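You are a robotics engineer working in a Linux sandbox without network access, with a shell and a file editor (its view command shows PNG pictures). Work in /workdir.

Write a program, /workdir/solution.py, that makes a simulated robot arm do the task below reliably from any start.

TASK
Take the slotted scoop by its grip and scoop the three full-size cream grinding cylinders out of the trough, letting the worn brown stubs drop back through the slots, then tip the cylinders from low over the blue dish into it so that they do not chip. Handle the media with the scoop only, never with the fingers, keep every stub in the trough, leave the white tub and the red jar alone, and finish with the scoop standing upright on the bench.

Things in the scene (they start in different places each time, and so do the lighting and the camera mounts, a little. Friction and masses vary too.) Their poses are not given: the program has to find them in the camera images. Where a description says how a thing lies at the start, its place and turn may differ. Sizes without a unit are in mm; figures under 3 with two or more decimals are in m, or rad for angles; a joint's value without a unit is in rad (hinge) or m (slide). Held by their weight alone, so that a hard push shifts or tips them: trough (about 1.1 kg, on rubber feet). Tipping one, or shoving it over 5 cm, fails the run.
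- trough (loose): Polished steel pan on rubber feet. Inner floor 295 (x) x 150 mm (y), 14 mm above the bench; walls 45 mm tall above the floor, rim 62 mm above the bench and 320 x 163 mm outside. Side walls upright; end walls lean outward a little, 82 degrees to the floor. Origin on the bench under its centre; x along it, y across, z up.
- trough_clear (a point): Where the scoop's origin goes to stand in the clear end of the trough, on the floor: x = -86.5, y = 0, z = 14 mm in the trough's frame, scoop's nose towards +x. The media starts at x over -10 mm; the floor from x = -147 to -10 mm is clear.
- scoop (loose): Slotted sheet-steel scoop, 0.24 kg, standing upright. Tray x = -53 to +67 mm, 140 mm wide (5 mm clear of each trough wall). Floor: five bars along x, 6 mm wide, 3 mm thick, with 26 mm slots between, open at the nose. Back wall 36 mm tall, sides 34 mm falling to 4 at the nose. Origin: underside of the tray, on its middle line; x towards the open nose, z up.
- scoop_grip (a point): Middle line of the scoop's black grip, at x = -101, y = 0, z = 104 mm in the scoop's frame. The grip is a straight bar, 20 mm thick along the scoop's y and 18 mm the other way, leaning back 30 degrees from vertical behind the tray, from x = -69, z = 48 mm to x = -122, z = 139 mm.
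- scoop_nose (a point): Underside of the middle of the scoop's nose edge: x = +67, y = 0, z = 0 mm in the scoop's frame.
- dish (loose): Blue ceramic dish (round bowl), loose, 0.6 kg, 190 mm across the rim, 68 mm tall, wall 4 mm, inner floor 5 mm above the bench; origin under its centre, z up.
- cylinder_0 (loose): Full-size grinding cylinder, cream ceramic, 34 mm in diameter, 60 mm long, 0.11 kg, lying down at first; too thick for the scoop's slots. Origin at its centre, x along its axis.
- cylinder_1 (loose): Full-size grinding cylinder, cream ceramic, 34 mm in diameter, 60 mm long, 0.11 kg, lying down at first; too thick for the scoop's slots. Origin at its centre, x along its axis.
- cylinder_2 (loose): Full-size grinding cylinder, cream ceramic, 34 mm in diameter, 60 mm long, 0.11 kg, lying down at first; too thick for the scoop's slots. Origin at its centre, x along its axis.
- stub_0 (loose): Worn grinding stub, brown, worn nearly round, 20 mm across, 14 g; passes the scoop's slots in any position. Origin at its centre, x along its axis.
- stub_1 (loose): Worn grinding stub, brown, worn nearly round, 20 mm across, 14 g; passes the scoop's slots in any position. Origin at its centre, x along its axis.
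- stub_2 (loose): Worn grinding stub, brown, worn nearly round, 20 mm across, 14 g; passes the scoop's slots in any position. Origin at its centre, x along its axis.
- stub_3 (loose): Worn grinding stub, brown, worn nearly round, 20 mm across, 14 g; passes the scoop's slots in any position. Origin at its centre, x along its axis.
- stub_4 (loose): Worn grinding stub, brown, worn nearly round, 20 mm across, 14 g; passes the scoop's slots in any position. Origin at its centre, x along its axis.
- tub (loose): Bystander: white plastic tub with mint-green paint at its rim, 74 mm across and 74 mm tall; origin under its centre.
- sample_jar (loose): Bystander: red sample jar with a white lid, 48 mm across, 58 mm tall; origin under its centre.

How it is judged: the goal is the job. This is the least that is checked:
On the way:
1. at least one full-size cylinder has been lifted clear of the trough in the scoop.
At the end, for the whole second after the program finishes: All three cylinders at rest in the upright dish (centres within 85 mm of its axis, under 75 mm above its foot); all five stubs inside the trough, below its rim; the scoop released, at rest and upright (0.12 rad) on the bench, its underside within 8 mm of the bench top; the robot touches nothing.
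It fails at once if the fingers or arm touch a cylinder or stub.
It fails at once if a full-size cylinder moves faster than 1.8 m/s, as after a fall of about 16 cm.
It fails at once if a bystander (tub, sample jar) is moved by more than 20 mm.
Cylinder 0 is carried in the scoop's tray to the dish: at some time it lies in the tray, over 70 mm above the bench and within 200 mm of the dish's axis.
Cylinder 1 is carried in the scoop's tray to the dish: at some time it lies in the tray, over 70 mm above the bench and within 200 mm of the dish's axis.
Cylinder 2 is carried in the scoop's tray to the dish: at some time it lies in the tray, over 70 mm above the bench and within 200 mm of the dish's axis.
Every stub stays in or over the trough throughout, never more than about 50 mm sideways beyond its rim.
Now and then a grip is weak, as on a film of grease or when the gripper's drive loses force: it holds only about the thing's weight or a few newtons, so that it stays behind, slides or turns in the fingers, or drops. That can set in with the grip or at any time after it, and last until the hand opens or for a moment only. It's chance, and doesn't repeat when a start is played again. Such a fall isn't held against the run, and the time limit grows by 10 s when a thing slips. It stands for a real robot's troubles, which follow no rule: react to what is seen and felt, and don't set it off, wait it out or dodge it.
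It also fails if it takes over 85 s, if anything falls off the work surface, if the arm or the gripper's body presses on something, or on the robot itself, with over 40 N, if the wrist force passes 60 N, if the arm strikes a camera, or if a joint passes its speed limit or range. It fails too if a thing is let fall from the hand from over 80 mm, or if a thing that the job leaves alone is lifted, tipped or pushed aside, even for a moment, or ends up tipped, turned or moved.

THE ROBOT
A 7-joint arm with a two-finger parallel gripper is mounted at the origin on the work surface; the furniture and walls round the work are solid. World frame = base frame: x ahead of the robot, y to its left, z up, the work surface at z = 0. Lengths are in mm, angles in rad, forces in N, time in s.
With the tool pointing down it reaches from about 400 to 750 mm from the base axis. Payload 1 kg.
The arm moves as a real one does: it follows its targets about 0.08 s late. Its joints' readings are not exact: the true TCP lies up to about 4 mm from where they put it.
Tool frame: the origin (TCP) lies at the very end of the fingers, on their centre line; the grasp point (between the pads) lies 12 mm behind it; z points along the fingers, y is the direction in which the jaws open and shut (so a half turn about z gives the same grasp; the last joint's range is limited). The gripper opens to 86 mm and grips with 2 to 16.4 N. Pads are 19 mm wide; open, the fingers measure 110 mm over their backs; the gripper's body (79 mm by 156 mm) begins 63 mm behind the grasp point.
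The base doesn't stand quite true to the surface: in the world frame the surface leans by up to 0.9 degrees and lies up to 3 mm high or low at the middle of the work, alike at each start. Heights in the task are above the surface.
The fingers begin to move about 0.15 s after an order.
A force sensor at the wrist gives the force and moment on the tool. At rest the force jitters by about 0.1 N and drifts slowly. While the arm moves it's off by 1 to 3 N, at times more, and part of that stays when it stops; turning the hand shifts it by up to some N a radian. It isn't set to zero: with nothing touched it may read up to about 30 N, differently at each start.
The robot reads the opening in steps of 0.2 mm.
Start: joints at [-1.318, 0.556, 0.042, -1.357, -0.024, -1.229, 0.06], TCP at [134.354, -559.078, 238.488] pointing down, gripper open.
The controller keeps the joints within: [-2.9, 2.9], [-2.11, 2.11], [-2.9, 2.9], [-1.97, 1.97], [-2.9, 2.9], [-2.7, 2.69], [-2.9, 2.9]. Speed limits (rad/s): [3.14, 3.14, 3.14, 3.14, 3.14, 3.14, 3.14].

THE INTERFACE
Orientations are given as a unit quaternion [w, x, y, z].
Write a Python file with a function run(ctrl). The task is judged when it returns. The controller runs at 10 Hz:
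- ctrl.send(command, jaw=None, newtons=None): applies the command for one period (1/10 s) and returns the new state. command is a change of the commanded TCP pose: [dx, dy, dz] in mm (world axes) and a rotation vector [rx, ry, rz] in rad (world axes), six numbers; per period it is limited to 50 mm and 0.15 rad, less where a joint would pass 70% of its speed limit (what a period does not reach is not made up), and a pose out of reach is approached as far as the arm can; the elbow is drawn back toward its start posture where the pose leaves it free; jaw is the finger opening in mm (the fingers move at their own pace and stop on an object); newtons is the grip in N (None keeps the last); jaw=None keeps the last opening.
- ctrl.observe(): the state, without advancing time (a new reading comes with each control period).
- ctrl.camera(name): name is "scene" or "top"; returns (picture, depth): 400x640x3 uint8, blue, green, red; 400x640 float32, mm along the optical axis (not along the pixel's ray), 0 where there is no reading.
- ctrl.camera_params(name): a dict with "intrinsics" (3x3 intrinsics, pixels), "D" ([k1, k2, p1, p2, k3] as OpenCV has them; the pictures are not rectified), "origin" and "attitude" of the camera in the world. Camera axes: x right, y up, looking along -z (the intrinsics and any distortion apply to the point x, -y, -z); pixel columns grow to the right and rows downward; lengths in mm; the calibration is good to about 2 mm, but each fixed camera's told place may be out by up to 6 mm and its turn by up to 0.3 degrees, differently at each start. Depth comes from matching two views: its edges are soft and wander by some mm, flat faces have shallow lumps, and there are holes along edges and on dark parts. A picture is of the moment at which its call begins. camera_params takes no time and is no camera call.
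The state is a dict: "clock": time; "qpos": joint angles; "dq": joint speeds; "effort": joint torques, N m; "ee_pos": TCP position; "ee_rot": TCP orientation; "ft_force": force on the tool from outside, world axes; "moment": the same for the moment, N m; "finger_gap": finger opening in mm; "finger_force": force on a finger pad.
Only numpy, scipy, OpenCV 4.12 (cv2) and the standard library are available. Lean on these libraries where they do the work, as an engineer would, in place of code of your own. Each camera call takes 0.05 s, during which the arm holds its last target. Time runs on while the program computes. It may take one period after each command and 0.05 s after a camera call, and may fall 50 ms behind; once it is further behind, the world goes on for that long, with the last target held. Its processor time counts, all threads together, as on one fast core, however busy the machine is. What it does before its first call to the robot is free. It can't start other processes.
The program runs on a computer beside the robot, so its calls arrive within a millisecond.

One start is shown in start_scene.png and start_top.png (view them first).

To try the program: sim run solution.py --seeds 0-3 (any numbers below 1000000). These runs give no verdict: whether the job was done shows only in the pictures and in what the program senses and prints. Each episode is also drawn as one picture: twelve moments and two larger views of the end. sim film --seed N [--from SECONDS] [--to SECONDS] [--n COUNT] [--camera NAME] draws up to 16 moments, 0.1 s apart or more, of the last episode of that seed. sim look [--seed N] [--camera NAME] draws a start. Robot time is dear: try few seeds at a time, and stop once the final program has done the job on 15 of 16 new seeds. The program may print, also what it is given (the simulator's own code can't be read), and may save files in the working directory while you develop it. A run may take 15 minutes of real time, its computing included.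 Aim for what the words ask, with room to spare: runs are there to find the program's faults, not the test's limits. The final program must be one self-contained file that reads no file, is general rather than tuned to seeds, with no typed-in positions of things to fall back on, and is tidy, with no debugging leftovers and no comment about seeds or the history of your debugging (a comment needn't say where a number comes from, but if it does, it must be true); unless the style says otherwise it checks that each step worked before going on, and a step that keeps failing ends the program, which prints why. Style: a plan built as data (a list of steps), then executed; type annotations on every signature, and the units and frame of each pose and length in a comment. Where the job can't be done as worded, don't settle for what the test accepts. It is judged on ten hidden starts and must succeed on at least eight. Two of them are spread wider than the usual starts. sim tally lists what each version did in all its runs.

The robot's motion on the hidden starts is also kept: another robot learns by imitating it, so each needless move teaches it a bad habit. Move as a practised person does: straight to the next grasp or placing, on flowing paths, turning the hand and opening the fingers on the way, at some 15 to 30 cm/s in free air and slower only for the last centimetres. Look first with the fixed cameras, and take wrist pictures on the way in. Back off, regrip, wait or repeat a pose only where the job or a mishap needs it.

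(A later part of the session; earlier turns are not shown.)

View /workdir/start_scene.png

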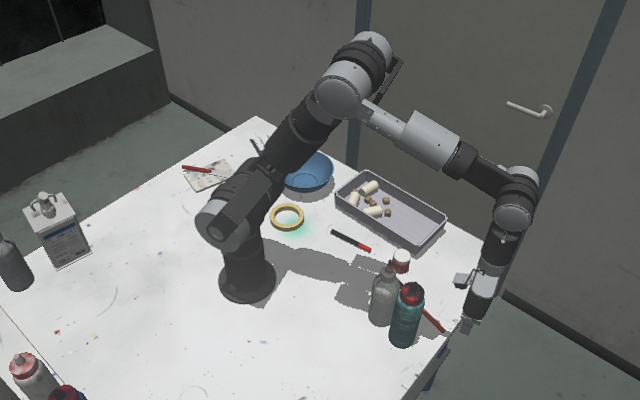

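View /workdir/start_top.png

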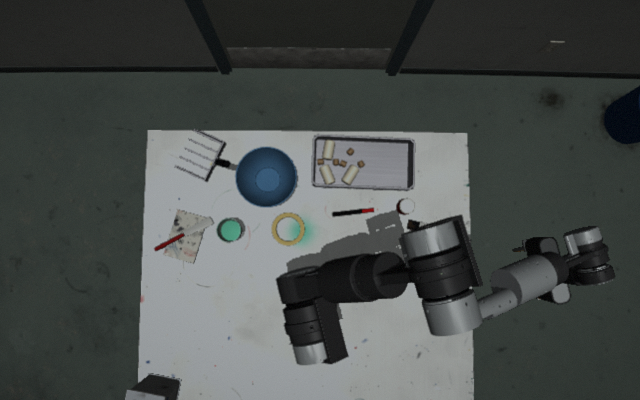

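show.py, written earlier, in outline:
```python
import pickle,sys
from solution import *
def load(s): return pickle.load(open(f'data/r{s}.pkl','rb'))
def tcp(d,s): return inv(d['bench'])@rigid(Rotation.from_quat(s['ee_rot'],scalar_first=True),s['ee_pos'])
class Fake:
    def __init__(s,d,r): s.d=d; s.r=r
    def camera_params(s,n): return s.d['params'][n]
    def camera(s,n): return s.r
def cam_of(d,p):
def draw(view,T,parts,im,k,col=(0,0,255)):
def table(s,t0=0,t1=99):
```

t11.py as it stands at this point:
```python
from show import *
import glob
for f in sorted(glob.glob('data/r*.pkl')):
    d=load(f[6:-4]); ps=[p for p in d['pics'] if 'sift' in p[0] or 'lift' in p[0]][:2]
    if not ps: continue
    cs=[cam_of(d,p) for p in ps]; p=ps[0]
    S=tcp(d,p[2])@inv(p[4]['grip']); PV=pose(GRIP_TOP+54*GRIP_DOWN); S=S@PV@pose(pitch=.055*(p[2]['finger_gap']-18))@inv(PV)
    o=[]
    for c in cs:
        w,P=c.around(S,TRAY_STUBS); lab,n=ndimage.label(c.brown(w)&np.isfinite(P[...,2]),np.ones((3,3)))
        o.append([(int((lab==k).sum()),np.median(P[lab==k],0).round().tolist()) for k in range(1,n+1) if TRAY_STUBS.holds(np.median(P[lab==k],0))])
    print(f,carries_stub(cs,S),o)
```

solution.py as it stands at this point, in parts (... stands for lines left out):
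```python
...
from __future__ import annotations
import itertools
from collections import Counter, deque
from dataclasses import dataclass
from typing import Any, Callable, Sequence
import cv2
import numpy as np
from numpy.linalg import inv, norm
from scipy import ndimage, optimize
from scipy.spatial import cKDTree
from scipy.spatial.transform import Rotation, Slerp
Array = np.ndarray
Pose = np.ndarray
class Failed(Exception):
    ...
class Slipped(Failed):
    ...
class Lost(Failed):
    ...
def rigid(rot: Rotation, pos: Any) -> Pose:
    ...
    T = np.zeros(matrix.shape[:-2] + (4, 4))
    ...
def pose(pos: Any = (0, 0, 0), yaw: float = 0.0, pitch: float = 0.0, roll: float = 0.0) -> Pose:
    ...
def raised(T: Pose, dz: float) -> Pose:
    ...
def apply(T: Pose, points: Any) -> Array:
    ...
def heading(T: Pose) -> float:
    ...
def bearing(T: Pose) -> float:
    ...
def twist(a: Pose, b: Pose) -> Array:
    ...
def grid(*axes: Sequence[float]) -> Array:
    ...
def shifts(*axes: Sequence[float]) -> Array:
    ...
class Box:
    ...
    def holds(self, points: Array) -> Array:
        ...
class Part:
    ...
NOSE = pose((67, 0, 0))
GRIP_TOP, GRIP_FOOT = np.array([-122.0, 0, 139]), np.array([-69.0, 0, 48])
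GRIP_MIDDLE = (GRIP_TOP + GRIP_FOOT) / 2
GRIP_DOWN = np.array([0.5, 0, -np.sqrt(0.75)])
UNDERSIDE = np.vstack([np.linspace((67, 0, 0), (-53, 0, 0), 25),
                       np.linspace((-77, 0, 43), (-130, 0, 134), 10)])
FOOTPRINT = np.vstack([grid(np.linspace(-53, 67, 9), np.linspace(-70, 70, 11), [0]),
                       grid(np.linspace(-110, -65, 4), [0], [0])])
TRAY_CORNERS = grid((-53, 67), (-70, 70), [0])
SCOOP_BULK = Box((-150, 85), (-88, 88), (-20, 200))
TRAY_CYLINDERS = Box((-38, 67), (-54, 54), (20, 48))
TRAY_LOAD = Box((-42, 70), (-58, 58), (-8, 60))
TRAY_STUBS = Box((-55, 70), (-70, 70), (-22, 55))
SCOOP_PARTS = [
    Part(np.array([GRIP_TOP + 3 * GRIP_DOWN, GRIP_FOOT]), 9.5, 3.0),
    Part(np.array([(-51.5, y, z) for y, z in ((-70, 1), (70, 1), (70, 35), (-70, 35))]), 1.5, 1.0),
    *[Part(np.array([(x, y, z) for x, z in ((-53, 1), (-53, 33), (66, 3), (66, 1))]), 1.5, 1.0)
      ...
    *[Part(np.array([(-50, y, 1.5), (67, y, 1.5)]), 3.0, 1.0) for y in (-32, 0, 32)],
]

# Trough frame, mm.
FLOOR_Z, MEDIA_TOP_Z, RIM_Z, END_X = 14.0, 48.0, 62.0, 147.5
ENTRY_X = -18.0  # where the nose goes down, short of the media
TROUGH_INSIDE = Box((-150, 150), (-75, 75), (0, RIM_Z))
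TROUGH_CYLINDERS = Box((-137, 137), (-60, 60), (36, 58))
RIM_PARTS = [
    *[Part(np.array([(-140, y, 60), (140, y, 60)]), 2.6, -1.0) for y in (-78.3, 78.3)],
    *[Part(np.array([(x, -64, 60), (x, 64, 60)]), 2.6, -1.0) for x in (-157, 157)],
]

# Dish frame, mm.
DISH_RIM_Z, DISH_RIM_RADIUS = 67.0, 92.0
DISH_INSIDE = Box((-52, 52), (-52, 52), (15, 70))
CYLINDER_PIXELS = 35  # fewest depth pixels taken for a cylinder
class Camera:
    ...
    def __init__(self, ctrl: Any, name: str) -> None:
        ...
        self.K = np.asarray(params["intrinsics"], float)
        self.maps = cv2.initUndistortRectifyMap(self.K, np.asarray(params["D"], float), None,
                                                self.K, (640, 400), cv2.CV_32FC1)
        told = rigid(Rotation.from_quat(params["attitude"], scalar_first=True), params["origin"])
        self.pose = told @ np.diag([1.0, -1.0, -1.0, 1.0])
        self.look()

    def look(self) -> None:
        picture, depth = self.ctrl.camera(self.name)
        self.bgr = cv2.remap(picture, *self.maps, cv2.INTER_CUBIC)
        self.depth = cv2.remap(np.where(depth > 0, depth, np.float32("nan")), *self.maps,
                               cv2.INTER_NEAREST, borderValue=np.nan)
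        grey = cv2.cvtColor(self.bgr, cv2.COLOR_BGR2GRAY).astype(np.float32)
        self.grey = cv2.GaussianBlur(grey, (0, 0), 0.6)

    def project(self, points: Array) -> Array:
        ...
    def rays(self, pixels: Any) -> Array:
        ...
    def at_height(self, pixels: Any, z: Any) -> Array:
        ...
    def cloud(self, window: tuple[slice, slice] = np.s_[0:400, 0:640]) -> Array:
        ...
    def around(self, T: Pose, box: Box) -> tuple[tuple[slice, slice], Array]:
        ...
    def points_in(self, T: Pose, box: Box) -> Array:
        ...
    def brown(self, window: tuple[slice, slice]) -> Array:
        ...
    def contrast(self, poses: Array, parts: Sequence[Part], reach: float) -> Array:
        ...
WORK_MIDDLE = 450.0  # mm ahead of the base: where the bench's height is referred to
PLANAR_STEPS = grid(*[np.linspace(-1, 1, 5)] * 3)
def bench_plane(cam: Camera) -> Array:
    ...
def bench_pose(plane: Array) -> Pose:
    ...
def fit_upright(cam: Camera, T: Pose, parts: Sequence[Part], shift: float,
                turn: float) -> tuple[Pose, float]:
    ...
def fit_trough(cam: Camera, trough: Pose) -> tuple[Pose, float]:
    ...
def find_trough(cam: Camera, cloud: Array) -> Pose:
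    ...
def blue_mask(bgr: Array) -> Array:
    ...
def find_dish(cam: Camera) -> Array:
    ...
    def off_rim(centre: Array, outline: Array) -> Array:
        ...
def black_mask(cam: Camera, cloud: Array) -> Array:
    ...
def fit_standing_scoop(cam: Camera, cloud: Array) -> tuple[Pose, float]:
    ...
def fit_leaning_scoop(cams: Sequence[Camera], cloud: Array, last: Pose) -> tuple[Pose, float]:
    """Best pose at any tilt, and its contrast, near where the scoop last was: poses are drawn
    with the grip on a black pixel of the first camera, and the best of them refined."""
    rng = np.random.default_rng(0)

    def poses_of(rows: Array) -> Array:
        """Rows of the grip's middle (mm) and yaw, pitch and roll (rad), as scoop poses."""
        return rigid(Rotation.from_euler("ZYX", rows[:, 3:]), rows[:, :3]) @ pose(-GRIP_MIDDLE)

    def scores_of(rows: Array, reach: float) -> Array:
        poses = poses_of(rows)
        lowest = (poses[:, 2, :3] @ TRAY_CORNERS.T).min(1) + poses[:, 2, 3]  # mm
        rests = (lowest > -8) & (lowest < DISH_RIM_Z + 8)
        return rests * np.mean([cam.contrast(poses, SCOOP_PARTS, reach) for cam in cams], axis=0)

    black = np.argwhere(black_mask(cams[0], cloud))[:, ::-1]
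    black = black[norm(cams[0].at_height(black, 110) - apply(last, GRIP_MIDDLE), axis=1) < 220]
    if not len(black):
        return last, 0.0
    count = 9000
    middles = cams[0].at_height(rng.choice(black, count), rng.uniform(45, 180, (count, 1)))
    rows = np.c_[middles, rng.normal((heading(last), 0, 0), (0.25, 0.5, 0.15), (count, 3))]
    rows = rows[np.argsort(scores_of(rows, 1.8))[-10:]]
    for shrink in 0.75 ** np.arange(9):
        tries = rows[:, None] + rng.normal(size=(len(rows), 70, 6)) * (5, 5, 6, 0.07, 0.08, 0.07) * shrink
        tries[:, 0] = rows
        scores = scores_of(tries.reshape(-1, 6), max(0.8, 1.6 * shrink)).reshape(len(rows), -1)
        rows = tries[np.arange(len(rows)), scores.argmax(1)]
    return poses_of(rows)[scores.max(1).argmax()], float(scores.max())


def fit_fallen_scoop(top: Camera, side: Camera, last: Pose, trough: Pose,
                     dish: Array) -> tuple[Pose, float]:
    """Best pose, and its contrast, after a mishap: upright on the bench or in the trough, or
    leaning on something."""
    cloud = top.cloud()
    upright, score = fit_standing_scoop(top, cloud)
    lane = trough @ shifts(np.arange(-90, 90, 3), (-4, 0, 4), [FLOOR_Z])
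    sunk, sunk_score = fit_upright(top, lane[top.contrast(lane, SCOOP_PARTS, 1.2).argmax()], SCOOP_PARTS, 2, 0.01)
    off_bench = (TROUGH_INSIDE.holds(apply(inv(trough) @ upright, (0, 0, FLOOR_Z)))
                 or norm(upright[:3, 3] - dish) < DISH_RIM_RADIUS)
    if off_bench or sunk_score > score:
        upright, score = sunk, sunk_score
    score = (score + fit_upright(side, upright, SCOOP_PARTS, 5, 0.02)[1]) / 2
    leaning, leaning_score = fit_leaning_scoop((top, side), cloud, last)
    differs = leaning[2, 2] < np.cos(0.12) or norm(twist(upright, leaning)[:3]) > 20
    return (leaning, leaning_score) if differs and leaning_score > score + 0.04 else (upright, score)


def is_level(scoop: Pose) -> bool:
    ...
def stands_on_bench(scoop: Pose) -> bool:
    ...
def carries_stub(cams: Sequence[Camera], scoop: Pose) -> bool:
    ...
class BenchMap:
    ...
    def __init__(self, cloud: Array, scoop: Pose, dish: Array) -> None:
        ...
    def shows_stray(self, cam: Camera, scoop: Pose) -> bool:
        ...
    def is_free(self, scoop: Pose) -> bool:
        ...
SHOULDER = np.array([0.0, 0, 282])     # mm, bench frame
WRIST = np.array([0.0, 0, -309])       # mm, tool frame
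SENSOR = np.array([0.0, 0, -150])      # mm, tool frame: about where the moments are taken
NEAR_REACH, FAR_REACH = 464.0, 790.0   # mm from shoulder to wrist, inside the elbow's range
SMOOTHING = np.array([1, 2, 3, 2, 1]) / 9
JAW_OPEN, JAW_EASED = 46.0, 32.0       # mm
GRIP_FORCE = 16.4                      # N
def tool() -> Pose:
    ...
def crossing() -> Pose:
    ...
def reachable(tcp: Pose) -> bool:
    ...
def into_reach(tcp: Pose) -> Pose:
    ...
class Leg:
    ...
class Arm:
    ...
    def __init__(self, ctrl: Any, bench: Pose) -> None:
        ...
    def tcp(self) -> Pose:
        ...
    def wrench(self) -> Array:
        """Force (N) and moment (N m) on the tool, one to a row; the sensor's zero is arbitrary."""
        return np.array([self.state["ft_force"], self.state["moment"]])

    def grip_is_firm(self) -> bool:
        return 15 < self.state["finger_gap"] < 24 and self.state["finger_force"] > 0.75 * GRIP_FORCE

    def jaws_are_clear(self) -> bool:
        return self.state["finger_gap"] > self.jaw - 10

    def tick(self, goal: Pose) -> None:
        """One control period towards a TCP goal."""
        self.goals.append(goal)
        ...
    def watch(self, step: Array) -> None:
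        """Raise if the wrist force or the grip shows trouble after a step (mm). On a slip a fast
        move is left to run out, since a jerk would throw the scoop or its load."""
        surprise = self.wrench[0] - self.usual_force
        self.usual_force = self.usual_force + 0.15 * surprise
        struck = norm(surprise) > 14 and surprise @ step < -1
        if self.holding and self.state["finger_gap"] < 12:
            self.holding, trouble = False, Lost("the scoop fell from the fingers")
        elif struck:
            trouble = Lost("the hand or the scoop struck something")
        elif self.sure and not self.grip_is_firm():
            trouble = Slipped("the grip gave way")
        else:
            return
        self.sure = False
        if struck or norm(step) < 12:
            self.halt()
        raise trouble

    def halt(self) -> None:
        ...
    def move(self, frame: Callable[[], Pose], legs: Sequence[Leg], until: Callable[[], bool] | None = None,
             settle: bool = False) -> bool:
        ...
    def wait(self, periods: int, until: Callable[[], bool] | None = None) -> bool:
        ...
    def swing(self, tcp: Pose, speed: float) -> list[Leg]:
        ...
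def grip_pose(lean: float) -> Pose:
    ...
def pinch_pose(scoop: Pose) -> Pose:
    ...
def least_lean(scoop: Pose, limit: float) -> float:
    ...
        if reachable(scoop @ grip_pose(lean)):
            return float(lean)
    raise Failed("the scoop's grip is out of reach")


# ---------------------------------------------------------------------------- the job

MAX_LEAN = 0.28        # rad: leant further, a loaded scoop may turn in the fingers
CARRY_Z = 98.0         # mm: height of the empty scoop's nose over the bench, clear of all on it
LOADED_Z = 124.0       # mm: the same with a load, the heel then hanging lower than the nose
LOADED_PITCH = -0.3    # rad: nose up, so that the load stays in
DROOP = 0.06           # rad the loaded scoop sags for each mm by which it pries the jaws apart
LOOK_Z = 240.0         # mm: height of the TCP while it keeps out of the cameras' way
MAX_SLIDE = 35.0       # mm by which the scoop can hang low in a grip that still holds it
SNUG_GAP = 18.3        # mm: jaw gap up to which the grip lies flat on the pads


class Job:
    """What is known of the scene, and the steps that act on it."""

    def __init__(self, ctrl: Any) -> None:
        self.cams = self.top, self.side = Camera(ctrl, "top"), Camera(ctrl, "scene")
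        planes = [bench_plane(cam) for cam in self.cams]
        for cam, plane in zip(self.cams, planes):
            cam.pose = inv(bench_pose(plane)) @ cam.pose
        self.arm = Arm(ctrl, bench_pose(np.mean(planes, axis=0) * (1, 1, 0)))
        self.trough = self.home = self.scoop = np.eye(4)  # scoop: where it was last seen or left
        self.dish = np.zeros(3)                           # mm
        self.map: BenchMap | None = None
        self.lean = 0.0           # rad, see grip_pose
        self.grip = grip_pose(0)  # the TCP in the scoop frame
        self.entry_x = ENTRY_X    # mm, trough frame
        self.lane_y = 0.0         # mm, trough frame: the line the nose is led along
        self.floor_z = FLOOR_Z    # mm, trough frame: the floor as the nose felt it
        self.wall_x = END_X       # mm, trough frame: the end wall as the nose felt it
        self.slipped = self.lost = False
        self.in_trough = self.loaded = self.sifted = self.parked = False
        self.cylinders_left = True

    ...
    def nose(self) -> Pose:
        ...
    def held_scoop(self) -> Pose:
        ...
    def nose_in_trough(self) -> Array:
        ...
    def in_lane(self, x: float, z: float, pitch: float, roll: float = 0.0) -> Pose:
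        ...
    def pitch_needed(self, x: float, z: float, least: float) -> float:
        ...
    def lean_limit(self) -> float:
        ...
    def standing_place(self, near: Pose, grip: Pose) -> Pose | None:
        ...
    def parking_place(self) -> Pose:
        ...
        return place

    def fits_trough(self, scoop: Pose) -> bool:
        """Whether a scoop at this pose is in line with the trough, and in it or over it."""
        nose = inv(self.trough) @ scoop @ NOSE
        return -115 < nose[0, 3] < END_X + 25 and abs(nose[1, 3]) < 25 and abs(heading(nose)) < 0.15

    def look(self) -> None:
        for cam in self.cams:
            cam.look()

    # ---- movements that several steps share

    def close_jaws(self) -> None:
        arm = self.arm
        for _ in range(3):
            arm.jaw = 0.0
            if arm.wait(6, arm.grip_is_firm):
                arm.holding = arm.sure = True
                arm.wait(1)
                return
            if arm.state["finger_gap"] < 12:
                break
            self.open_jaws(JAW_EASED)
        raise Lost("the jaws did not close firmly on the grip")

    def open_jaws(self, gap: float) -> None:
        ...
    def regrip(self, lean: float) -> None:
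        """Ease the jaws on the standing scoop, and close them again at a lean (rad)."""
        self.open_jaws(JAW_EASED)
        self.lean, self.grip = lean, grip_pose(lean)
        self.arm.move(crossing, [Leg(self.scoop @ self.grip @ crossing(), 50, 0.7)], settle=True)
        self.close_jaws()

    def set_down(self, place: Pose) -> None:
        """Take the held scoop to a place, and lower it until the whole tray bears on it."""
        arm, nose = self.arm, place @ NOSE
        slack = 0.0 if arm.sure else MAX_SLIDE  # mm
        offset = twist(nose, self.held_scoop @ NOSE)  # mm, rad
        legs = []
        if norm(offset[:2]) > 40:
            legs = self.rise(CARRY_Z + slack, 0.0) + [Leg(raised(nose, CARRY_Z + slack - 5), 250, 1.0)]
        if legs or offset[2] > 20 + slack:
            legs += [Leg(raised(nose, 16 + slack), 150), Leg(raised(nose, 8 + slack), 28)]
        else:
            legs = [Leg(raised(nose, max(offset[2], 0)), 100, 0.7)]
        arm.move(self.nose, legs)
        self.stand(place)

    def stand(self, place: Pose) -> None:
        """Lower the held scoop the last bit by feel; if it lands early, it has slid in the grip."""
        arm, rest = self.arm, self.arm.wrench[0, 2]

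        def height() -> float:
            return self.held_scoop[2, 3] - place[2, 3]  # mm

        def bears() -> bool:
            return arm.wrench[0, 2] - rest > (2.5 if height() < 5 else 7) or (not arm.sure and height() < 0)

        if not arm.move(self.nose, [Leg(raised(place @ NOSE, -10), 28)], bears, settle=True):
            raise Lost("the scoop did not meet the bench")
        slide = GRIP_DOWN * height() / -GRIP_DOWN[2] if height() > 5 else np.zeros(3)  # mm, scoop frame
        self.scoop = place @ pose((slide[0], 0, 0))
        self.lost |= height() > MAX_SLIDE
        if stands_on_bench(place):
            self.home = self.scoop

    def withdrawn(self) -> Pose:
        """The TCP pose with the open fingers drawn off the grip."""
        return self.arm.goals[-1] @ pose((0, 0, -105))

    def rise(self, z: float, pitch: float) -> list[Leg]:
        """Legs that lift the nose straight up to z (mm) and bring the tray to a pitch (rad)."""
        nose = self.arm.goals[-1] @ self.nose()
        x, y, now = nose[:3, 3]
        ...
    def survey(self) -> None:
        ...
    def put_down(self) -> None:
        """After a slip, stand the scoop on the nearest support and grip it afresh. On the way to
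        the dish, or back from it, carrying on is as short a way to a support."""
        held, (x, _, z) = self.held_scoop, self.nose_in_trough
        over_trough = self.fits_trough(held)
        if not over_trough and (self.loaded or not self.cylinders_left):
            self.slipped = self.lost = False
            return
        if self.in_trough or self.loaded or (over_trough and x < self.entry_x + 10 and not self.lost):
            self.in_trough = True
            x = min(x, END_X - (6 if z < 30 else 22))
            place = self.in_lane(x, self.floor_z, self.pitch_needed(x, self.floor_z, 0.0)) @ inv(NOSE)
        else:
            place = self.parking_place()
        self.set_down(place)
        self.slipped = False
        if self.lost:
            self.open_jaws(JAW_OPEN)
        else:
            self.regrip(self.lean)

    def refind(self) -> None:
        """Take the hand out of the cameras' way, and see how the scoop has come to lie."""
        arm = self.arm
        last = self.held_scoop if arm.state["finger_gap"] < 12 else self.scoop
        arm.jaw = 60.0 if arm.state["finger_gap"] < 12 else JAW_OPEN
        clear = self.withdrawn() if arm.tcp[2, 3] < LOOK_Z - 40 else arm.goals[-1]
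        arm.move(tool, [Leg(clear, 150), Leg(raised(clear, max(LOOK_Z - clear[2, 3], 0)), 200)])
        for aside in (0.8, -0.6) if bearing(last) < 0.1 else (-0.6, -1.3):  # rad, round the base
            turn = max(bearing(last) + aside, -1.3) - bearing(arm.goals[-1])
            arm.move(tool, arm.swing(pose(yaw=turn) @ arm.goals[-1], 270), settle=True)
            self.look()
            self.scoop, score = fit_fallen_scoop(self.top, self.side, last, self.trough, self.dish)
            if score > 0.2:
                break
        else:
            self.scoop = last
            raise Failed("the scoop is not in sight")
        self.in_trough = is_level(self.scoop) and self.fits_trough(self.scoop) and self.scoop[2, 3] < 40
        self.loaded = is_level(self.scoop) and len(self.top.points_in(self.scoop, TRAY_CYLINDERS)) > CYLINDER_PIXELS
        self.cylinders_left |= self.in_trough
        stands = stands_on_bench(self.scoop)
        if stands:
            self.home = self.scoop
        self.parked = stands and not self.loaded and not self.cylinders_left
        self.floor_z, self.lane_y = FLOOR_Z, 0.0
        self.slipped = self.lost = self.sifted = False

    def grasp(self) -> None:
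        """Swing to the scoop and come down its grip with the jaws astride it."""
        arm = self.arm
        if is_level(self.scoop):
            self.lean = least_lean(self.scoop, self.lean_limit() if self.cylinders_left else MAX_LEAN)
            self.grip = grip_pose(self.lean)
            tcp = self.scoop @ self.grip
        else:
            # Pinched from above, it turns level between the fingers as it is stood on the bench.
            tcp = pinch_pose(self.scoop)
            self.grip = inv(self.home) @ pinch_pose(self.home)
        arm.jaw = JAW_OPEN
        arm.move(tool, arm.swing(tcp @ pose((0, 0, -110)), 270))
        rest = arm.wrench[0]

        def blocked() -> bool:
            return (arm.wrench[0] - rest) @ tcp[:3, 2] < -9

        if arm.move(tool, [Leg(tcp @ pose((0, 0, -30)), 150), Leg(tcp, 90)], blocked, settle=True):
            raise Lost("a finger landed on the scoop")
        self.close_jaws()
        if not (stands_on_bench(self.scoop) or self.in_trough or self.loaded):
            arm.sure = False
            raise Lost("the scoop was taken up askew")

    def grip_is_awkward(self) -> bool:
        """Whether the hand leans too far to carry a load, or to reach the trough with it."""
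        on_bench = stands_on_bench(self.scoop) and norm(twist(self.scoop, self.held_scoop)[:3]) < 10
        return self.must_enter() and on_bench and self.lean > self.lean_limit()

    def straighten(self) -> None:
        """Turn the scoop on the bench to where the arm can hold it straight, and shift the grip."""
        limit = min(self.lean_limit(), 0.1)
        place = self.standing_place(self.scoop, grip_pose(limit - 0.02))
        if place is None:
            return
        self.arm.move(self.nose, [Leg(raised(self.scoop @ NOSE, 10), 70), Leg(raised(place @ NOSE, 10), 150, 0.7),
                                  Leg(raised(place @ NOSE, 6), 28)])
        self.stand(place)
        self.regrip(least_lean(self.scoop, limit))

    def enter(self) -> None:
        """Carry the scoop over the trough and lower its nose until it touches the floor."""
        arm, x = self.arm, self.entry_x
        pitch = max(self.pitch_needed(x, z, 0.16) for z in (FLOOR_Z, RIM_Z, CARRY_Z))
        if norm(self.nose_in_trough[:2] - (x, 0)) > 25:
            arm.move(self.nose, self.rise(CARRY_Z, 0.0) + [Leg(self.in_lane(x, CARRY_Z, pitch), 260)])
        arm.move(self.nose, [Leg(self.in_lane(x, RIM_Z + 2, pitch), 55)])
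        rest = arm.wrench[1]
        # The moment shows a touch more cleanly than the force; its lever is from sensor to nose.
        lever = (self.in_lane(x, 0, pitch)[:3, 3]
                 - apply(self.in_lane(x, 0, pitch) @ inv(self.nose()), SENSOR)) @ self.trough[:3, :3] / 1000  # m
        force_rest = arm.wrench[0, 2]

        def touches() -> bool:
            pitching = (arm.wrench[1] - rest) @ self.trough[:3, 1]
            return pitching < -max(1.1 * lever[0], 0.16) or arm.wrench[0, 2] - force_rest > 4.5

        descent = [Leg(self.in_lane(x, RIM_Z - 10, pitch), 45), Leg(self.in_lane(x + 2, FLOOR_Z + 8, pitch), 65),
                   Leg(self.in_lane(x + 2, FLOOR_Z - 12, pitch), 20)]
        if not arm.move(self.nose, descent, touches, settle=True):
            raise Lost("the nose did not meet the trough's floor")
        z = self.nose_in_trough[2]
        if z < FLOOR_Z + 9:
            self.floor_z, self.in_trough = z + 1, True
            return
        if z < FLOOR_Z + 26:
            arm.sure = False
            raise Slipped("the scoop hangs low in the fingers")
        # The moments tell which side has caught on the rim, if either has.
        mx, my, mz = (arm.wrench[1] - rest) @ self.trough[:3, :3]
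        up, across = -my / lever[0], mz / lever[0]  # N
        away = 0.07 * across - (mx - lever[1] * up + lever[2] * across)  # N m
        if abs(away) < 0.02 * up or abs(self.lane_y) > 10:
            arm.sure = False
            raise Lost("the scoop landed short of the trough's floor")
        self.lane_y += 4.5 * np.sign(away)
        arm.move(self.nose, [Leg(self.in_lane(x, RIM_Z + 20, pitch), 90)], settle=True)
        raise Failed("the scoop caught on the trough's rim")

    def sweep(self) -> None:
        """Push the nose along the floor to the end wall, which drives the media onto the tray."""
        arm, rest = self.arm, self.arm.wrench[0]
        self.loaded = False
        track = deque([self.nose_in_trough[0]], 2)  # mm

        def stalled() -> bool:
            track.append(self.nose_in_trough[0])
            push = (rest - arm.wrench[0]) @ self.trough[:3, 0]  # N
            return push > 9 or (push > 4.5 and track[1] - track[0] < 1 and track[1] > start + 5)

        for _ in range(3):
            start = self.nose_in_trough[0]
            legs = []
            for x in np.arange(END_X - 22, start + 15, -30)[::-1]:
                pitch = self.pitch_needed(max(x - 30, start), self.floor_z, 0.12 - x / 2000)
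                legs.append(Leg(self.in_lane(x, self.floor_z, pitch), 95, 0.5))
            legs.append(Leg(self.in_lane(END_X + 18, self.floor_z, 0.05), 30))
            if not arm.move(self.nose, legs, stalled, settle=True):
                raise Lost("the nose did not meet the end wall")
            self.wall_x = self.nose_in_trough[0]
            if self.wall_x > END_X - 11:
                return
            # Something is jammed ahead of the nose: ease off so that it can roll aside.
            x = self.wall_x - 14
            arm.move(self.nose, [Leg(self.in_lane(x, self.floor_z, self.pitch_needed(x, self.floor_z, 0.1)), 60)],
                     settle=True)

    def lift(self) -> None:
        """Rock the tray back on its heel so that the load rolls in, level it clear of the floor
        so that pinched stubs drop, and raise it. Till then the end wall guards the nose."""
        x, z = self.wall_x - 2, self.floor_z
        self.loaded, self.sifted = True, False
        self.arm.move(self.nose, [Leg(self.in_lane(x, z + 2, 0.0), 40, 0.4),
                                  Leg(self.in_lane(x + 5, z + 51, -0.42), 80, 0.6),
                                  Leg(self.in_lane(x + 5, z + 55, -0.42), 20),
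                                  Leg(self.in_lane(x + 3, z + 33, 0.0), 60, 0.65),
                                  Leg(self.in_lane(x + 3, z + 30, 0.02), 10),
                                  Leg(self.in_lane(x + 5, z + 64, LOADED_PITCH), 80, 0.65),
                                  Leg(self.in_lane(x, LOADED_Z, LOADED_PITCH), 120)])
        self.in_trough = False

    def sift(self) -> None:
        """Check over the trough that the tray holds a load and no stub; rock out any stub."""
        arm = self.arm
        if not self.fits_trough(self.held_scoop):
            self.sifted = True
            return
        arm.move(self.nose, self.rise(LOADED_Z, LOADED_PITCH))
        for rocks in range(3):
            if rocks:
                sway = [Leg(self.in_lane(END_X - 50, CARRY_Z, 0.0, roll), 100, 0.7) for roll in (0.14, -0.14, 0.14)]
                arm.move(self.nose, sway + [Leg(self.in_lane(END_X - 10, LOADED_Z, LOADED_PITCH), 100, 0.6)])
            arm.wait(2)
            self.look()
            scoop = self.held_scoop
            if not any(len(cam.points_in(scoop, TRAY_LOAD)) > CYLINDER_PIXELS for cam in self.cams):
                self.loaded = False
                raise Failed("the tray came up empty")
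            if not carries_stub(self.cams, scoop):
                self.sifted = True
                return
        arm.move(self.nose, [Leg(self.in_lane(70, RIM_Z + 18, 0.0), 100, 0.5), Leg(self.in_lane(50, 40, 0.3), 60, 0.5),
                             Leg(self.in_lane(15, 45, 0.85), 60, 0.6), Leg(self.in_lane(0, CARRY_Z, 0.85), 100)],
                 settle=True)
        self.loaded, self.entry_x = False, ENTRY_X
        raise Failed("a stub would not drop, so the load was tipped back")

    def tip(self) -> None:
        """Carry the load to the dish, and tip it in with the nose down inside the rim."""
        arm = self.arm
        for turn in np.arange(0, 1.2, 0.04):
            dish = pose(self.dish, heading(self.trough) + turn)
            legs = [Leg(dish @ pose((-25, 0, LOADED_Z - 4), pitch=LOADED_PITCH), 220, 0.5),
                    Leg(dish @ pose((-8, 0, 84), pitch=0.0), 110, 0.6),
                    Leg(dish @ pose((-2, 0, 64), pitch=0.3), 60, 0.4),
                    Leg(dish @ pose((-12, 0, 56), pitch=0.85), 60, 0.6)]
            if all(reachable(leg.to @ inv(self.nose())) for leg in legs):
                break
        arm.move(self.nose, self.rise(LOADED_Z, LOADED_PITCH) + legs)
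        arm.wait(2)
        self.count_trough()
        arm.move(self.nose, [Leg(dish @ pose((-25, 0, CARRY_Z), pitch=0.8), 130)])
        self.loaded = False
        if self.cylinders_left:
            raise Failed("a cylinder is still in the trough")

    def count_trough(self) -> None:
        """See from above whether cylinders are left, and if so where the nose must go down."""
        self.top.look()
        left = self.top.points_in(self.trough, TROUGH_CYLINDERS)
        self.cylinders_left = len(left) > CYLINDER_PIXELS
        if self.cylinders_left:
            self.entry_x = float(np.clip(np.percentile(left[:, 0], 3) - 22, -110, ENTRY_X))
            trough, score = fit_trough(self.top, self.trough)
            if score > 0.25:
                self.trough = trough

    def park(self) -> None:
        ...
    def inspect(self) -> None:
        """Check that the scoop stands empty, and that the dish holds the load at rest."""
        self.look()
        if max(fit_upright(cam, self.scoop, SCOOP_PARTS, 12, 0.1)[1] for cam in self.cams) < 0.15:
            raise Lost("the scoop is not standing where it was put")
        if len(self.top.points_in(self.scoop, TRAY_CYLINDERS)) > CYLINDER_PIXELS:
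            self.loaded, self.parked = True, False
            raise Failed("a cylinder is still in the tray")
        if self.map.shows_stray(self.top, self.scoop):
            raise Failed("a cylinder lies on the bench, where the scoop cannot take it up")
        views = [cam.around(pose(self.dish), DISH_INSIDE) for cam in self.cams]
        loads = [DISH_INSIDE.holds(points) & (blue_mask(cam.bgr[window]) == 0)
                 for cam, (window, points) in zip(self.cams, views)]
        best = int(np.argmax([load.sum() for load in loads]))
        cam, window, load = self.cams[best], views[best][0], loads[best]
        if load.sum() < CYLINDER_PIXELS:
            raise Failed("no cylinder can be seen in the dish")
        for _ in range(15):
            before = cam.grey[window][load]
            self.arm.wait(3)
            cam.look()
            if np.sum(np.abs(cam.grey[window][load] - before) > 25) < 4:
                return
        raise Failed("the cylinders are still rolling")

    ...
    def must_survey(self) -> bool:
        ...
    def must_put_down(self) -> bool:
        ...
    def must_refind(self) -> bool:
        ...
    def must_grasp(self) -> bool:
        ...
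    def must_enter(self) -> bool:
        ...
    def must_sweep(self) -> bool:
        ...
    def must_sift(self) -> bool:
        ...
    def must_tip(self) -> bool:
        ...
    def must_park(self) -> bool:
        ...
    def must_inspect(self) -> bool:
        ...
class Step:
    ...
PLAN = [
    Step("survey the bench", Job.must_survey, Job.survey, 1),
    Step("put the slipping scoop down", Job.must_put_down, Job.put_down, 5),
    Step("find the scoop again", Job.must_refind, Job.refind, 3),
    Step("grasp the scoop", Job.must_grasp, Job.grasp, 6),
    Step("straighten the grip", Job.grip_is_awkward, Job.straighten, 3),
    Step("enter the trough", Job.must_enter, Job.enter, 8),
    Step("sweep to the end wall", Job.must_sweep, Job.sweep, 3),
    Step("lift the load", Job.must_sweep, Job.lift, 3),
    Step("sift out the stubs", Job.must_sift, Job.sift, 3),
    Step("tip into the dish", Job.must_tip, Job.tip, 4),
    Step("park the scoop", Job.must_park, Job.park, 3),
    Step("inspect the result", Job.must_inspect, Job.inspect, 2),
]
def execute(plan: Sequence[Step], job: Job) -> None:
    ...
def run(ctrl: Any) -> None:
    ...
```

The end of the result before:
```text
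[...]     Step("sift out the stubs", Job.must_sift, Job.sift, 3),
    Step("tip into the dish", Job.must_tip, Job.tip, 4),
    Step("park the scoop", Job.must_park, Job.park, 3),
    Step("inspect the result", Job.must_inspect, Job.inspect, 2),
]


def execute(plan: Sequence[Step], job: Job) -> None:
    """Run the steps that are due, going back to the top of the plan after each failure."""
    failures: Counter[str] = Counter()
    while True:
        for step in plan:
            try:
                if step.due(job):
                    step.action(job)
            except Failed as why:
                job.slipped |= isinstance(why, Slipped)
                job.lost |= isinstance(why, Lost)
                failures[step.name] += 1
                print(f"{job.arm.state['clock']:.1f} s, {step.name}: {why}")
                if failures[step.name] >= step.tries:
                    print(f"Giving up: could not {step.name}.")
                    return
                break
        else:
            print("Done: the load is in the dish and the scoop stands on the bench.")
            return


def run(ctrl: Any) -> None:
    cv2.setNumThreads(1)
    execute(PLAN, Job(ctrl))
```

```bash
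cd /workdir && python3 - <<'E'
s=open('solution.py').read()
def rep(a,b,n=1):
    global s
    assert s.count(a)==n,(s.count(a),a)
    s=s.replace(a,b)
def between(a,b,new):
    global s
    i=s.index(a); j=s.index(b,i); s=s[:i]+new+s[j:]
rep("(-60, 60), (36, 58))","(-60, 60), (36, 85))")
rep('''    def jaws_are_clear(self)''','''    def jaws_are_empty(self) -> bool:
        return self.state["finger_gap"] < 12

    def jaws_are_clear(self)''')
rep('if self.holding and self.state["finger_gap"] < 12:','if self.holding and self.jaws_are_empty():')
rep('            if arm.state["finger_gap"] < 12:\n','            if arm.jaws_are_empty():\n')
between('MAX_LEAN = 0.28','\n\nclass Job:','''CARRY_Z = 98.0       # mm: height of the empty scoop's nose over the bench, clear of all on it
LOADED_Z = 124.0     # mm: the same with a load, the heel then hanging lower than the nose
LOOK_Z = 240.0       # mm: height of the TCP while it keeps out of the cameras' way
LOADED_PITCH = -0.3  # rad: nose up, so that the load stays in
MAX_LEAN = 0.28      # rad: leant further, a loaded scoop may turn in the fingers
MAX_SLIDE = 35.0     # mm by which the scoop can hang low in a grip that still holds it
SNUG_GAP = 18.3      # mm: jaw gap up to which the grip lies flat on the pads
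DROOP = 0.06         # rad the loaded scoop sags for each mm by which it pries the jaws apart
''')
rep('''        self.trough = self.home = self.scoop = np.eye(4)  # scoop: where it was last seen or left
        self.dish = np.zeros(3)                           # mm
        self.map: BenchMap | None = None
''','''        self.map: BenchMap | None = None
        self.trough = np.eye(4)   # bench frame
        self.scoop = np.eye(4)    # bench frame: where it was last seen or left
        self.home = np.eye(4)     # bench frame: where the scoop last stood on the bench
        self.dish = np.zeros(3)   # mm, bench frame
''')
between('    def set_down(','    def withdrawn(','''    def set_down(self, place: Pose) -> None:
        """Take the held scoop to a place (its pose), and lower it until the tray bears there."""
        nose = place @ NOSE
        slack = 0.0 if self.arm.sure else MAX_SLIDE  # mm
        offset = twist(nose, self.held_scoop @ NOSE)[:3]  # mm
        down = [Leg(raised(nose, 16 + slack), 150), Leg(raised(nose, 8 + slack), 28)]
        if norm(offset[:2]) > 40:
            across = Leg(raised(nose, CARRY_Z + slack - 5), 250, 1.0)
            legs = [*self.rise(CARRY_Z + slack, 0.0), across, *down]
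        elif offset[2] > 20 + slack:
            legs = down
        else:
            legs = [Leg(raised(nose, max(offset[2], 0)), 100, 0.7)]
        self.arm.move(self.nose, legs)
        self.stand(place)

    def stand(self, place: Pose) -> None:
        """Lower the held scoop the last bit by feel; if it lands early, it has slid in the grip."""
        arm, rest = self.arm, self.arm.wrench[0, 2]

        def height() -> float:
            return self.held_scoop[2, 3] - place[2, 3]  # mm

        def bears() -> bool:
            pressed = arm.wrench[0, 2] - rest > (2.5 if height() < 5 else 7)  # N
            return pressed or (not arm.sure and height() < 0)

        if not arm.move(self.nose, [Leg(raised(place @ NOSE, -10), 28)], bears, settle=True):
            raise Lost("the scoop did not meet the bench")
        slid = height() / -GRIP_DOWN[2] if height() > 5 else 0.0  # mm along the grip
        self.scoop = place @ pose((slid * GRIP_DOWN[0], 0, 0))
        self.lost |= height() > MAX_SLIDE
        if stands_on_bench(place):
            self.home = self.scoop

''')
rep('''        last = self.held_scoop if arm.state["finger_gap"] < 12 else self.scoop
        arm.jaw = 60.0 if arm.state["finger_gap"] < 12 else JAW_OPEN
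''','''        last = self.held_scoop if arm.jaws_are_empty() else self.scoop
        arm.jaw = JAW_OPEN
''')
rep('''        self.in_trough = is_level(self.scoop) and self.fits_trough(self.scoop) and self.scoop[2, 3] < 40
        self.loaded = is_level(self.scoop) and len(self.top.points_in(self.scoop, TRAY_CYLINDERS)) > CYLINDER_PIXELS
        self.cylinders_left |= self.in_trough
        stands = stands_on_bench(self.scoop)
''','''        level, stands = is_level(self.scoop), stands_on_bench(self.scoop)
        self.in_trough = level and self.fits_trough(self.scoop) and self.scoop[2, 3] < 40
        self.loaded = level and self.tray_is_loaded()
        self.cylinders_left |= self.in_trough
''')
rep('''    def look(self) -> None:
        for cam in self.cams:''','''    def tray_is_loaded(self) -> bool:
        """Whether the latest picture from above shows a cylinder in the scoop where it stands."""
        return len(self.top.points_in(self.scoop, TRAY_CYLINDERS)) > CYLINDER_PIXELS

    def look(self) -> None:
        for cam in self.cams:''')
rep("        if len(self.top.points_in(self.scoop, TRAY_CYLINDERS)) > CYLINDER_PIXELS:\n","        if self.tray_is_loaded():\n")
rep('''        self.arm.move(self.nose, [Leg(raised(self.scoop @ NOSE, 10), 70), Leg(raised(place @ NOSE, 10), 150, 0.7),
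''','''        self.arm.move(self.nose, [Leg(raised(self.scoop @ NOSE, 10), 70),
                                  Leg(raised(place @ NOSE, 10), 150, 0.7),
''')
between("        rest = arm.wrench[1]\n        # The moment shows","        z = self.nose_in_trough[2]\n",'''        rest = arm.wrench
        # The moment shows a touch more cleanly than the force; its lever is from sensor to nose.
        nose = self.in_lane(x, 0, pitch)
        lever = (nose[:3, 3] - apply(nose @ inv(self.nose()), SENSOR)) @ self.trough[:3, :3] / 1000  # m

        def felt() -> Array:
            """Force (N) and moment (N m) since the descent began, in the trough's axes."""
            return (arm.wrench - rest) @ self.trough[:3, :3]

        def touches() -> bool:
            force, moment = felt()
            return moment[1] < -max(1.1 * lever[0], 0.16) or force[2] > 4.5

        descent = [Leg(self.in_lane(x, RIM_Z - 10, pitch), 45),
                   Leg(self.in_lane(x + 2, FLOOR_Z + 8, pitch), 65),
                   Leg(self.in_lane(x + 2, FLOOR_Z - 12, pitch), 20)]
        if not arm.move(self.nose, descent, touches, settle=True):
            raise Lost("the nose did not meet the trough's floor")
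''')
rep("        z = self.nose_in_trough[2]\n","        z = self.nose_in_trough[2]  # mm, trough frame\n")
rep("mx, my, mz = (arm.wrench[1] - rest) @ self.trough[:3, :3]","mx, my, mz = felt()[1]")
rep("        arm, x = self.arm, self.entry_x\n","        arm, x = self.arm, self.entry_x  # x: mm, trough frame\n")
rep("        x, z = self.wall_x - 2, self.floor_z\n","        x, z = self.wall_x - 2, self.floor_z  # mm, trough frame\n")
rep("        held, (x, _, z) = self.held_scoop, self.nose_in_trough\n        over_trough = self.fits_trough(held)\n","        x, _, z = self.nose_in_trough  # mm, trough frame\n        over_trough = self.fits_trough(self.held_scoop)\n")
rep("deque([self.nose_in_trough[0]], 2)  # mm","deque([self.nose_in_trough[0]], 2)  # mm, trough frame: the nose's last two x")
rep("            start = self.nose_in_trough[0]\n","            start = self.nose_in_trough[0]  # mm, trough frame\n")
rep('''            arm.move(self.nose, [Leg(self.in_lane(x, self.floor_z, self.pitch_needed(x, self.floor_z, 0.1)), 60)],
                     settle=True)
''','''            back = self.in_lane(x, self.floor_z, self.pitch_needed(x, self.floor_z, 0.1))
            arm.move(self.nose, [Leg(back, 60)], settle=True)
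''')
rep('''                sway = [Leg(self.in_lane(END_X - 50, CARRY_Z, 0.0, roll), 100, 0.7) for roll in (0.14, -0.14, 0.14)]
                arm.move(self.nose, sway + [Leg(self.in_lane(END_X - 10, LOADED_Z, LOADED_PITCH), 100, 0.6)])
''','''                sway = [Leg(self.in_lane(END_X - 50, CARRY_Z, 0.0, roll), 100, 0.7)
                        for roll in (0.14, -0.14, 0.14)]
                up = Leg(self.in_lane(END_X - 10, LOADED_Z, LOADED_PITCH), 100, 0.6)
                arm.move(self.nose, [*sway, up])
''')
rep("if not any(len(cam.points_in(scoop, TRAY_LOAD)) > CYLINDER_PIXELS for cam in self.cams):","if sum(len(cam.points_in(scoop, TRAY_LOAD)) for cam in self.cams) < 2 * CYLINDER_PIXELS:")
rep('''        arm.move(self.nose, [Leg(self.in_lane(70, RIM_Z + 18, 0.0), 100, 0.5), Leg(self.in_lane(50, 40, 0.3), 60, 0.5),
                             Leg(self.in_lane(15, 45, 0.85), 60, 0.6), Leg(self.in_lane(0, CARRY_Z, 0.85), 100)],
                 settle=True)
''','''        arm.move(self.nose, [Leg(self.in_lane(70, RIM_Z + 18, 0.0), 100, 0.5),
                             Leg(self.in_lane(50, 40, 0.3), 60, 0.5),
                             Leg(self.in_lane(15, 45, 0.85), 60, 0.6),
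                             Leg(self.in_lane(0, CARRY_Z, 0.85), 100)])
''')
rep('''        for turn in np.arange(0, 1.2, 0.04):
            dish = pose(self.dish, heading(self.trough) + turn)
''','''        for turn in np.arange(0, 1.2, 0.04):  # rad: the least that keeps the hand within reach
            dish = pose(self.dish, heading(self.trough) + turn)  # the dish frame
''')
rep("        left = self.top.points_in(self.trough, TROUGH_CYLINDERS)\n","        left = self.top.points_in(self.trough, TROUGH_CYLINDERS)  # mm, trough frame\n")
rep('''    sunk, sunk_score = fit_upright(top, lane[top.contrast(lane, SCOOP_PARTS, 1.2).argmax()], SCOOP_PARTS, 2, 0.01)
''','''    sunk = lane[top.contrast(lane, SCOOP_PARTS, 1.2).argmax()]
    sunk, sunk_score = fit_upright(top, sunk, SCOOP_PARTS, 2, 0.01)
''')
open('solution.py','w').write(s)
E
awk 'length>105 {print FILENAME":"FNR": "$0}' solution.py; python3 - <<'E'
import ast
t=ast.parse(open('/workdir/solution.py').read())
for n in ast.walk(t):
    if isinstance(n,ast.FunctionDef):
        if n.returns is None or any(a.annotation is None and a.arg!='self' for a in n.args.args): print('unannotated',n.name)
    if isinstance(n,ast.Lambda): print('lambda',n.lineno)
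import re,collections
src=open('/workdir/solution.py').read()
names=[n.name for n in ast.walk(t) if isinstance(n,(ast.FunctionDef,ast.ClassDef))]+re.findall(r'\b[A-Z][A-Z_]{2,}\b',src)
print([n for n in set(names) if len(re.findall(r'\b'+n+r'\b',src))<2])
from show import *
import glob
print([len(cam_of(d,p).points_in(p[4]['trough'],TROUGH_CYLINDERS)) for d in map(load,[f[6:-4] for f in glob.glob('data/r*.pkl')]) for p in d['pics'] if 'count_trough' in p[0]])
E
```

```text
solution.py:396:         tries = rows[:, None] + rng.normal(size=(len(rows), 70, 6)) * (5, 5, 6, 0.07, 0.08, 0.07) * shrink
solution.py:453:         self.bench = cKDTree(cloud[(np.abs(z) < 12) & (norm(cloud - dish, axis=2) > DISH_RIM_RADIUS), :2])
solution.py:581:     def move(self, frame: Callable[[], Pose], legs: Sequence[Leg], until: Callable[[], bool] | None = None,
solution.py:620:         return [Leg(T, speed) for T in rigid(turns, np.c_[radius * np.cos(angle), radius * np.sin(angle), z])]
['CHAIN_APPROX_NONE', 'INTER_CUBIC', 'RETR_EXTERNAL', 'TM_CCORR', 'INTER_LINEAR']
[0, 1, 0, 2, 1, 1, 1, 0, 0, 0, 16, 16, 0, 0, 2, 1]
```

```bash
cd /workdir && python3 - <<'E'
s=open('solution.py').read()
def rep(a,b,n=1):
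    global s
    assert s.count(a)==n,(s.count(a),a)
    s=s.replace(a,b)
rep('''    for shrink in 0.75 ** np.arange(9):
        tries = rows[:, None] + rng.normal(size=(len(rows), 70, 6)) * (5, 5, 6, 0.07, 0.08, 0.07) * shrink
''','''    spread = np.array([5, 5, 6, 0.07, 0.08, 0.07])  # mm and rad
    for shrink in 0.75 ** np.arange(9):
        tries = rows[:, None] + rng.normal(size=(len(rows), 70, 6)) * spread * shrink
''')
rep('''        self.bench = cKDTree(cloud[(np.abs(z) < 12) & (norm(cloud - dish, axis=2) > DISH_RIM_RADIUS), :2])
''','''        bare = (np.abs(z) < 12) & (norm(cloud - dish, axis=2) > DISH_RIM_RADIUS)
        self.bench = cKDTree(cloud[bare, :2])
''')
rep('''legs: Sequence[Leg], until: Callable[[], bool] | None = None,
             settle: bool = False) -> bool:''','''legs: Sequence[Leg],
             until: Callable[[], bool] | None = None, settle: bool = False) -> bool:''')
rep('''        return [Leg(T, speed) for T in rigid(turns, np.c_[radius * np.cos(angle), radius * np.sin(angle), z])]
''','''        arc = np.c_[radius * np.cos(angle), radius * np.sin(angle), z]  # mm
        return [Leg(T, speed) for T in rigid(turns, arc)]
''')
open('solution.py','w').write(s)
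E
cat > val.sh <<'E'
#!/bin/bash
cd /workdir; sim run solution.py --seeds $1 > out.txt; grep -v "printed\|drawn" out.txt | sed "s/(forces.*limit)//"
python3 - <<'P'
import re,cv2,numpy as np
t=[]
for s,f in re.findall(r'seed (\d+) drawn, picture: (\S+)',open('/workdir/out.txt').read()):
    a=cv2.imread(f)
    top=cv2.resize(a[790:990,90:510],None,fx=2,fy=2,interpolation=cv2.INTER_CUBIC)
    sc=cv2.resize(a[800:1000,760:1110],None,fx=2,fy=2,interpolation=cv2.INTER_CUBIC)
    r=np.hstack([top,sc]); cv2.putText(r,s,(5,30),0,1,(0,255,255),2); t.append(r)
cv2.imwrite('/workdir/m.png',np.vstack(t))
P
E
chmod +x val.sh; ./val.sh 100-103
```

View /workdir/m.png

```text
seed 100: ran (26.54 s, 0.24 s of it while the program computed)
  peaks : {'wrist_N': 8.88, 'joint_speed': 0.35}
    Done: the load is in the dish and the scoop stands on the bench.
seed 101: ran (25.52 s, 0.33 s of it while the program computed)
  peaks : {'wrist_N': 8.51, 'joint_speed': 0.6}
    Done: the load is in the dish and the scoop stands on the bench.
seed 102: ran (24.67 s, 0.37 s of it while the program computed)
  peaks : {'wrist_N': 8.53, 'joint_speed': 0.58}
    Done: the load is in the dish and the scoop stands on the bench.
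seed 103: ran (26.79 s, 0.44 s of it while the program computed)
  peaks : {'wrist_N': 12.72, 'joint_speed': 0.32}
    Done: the load is in the dish and the scoop stands on the bench.
4 run
```

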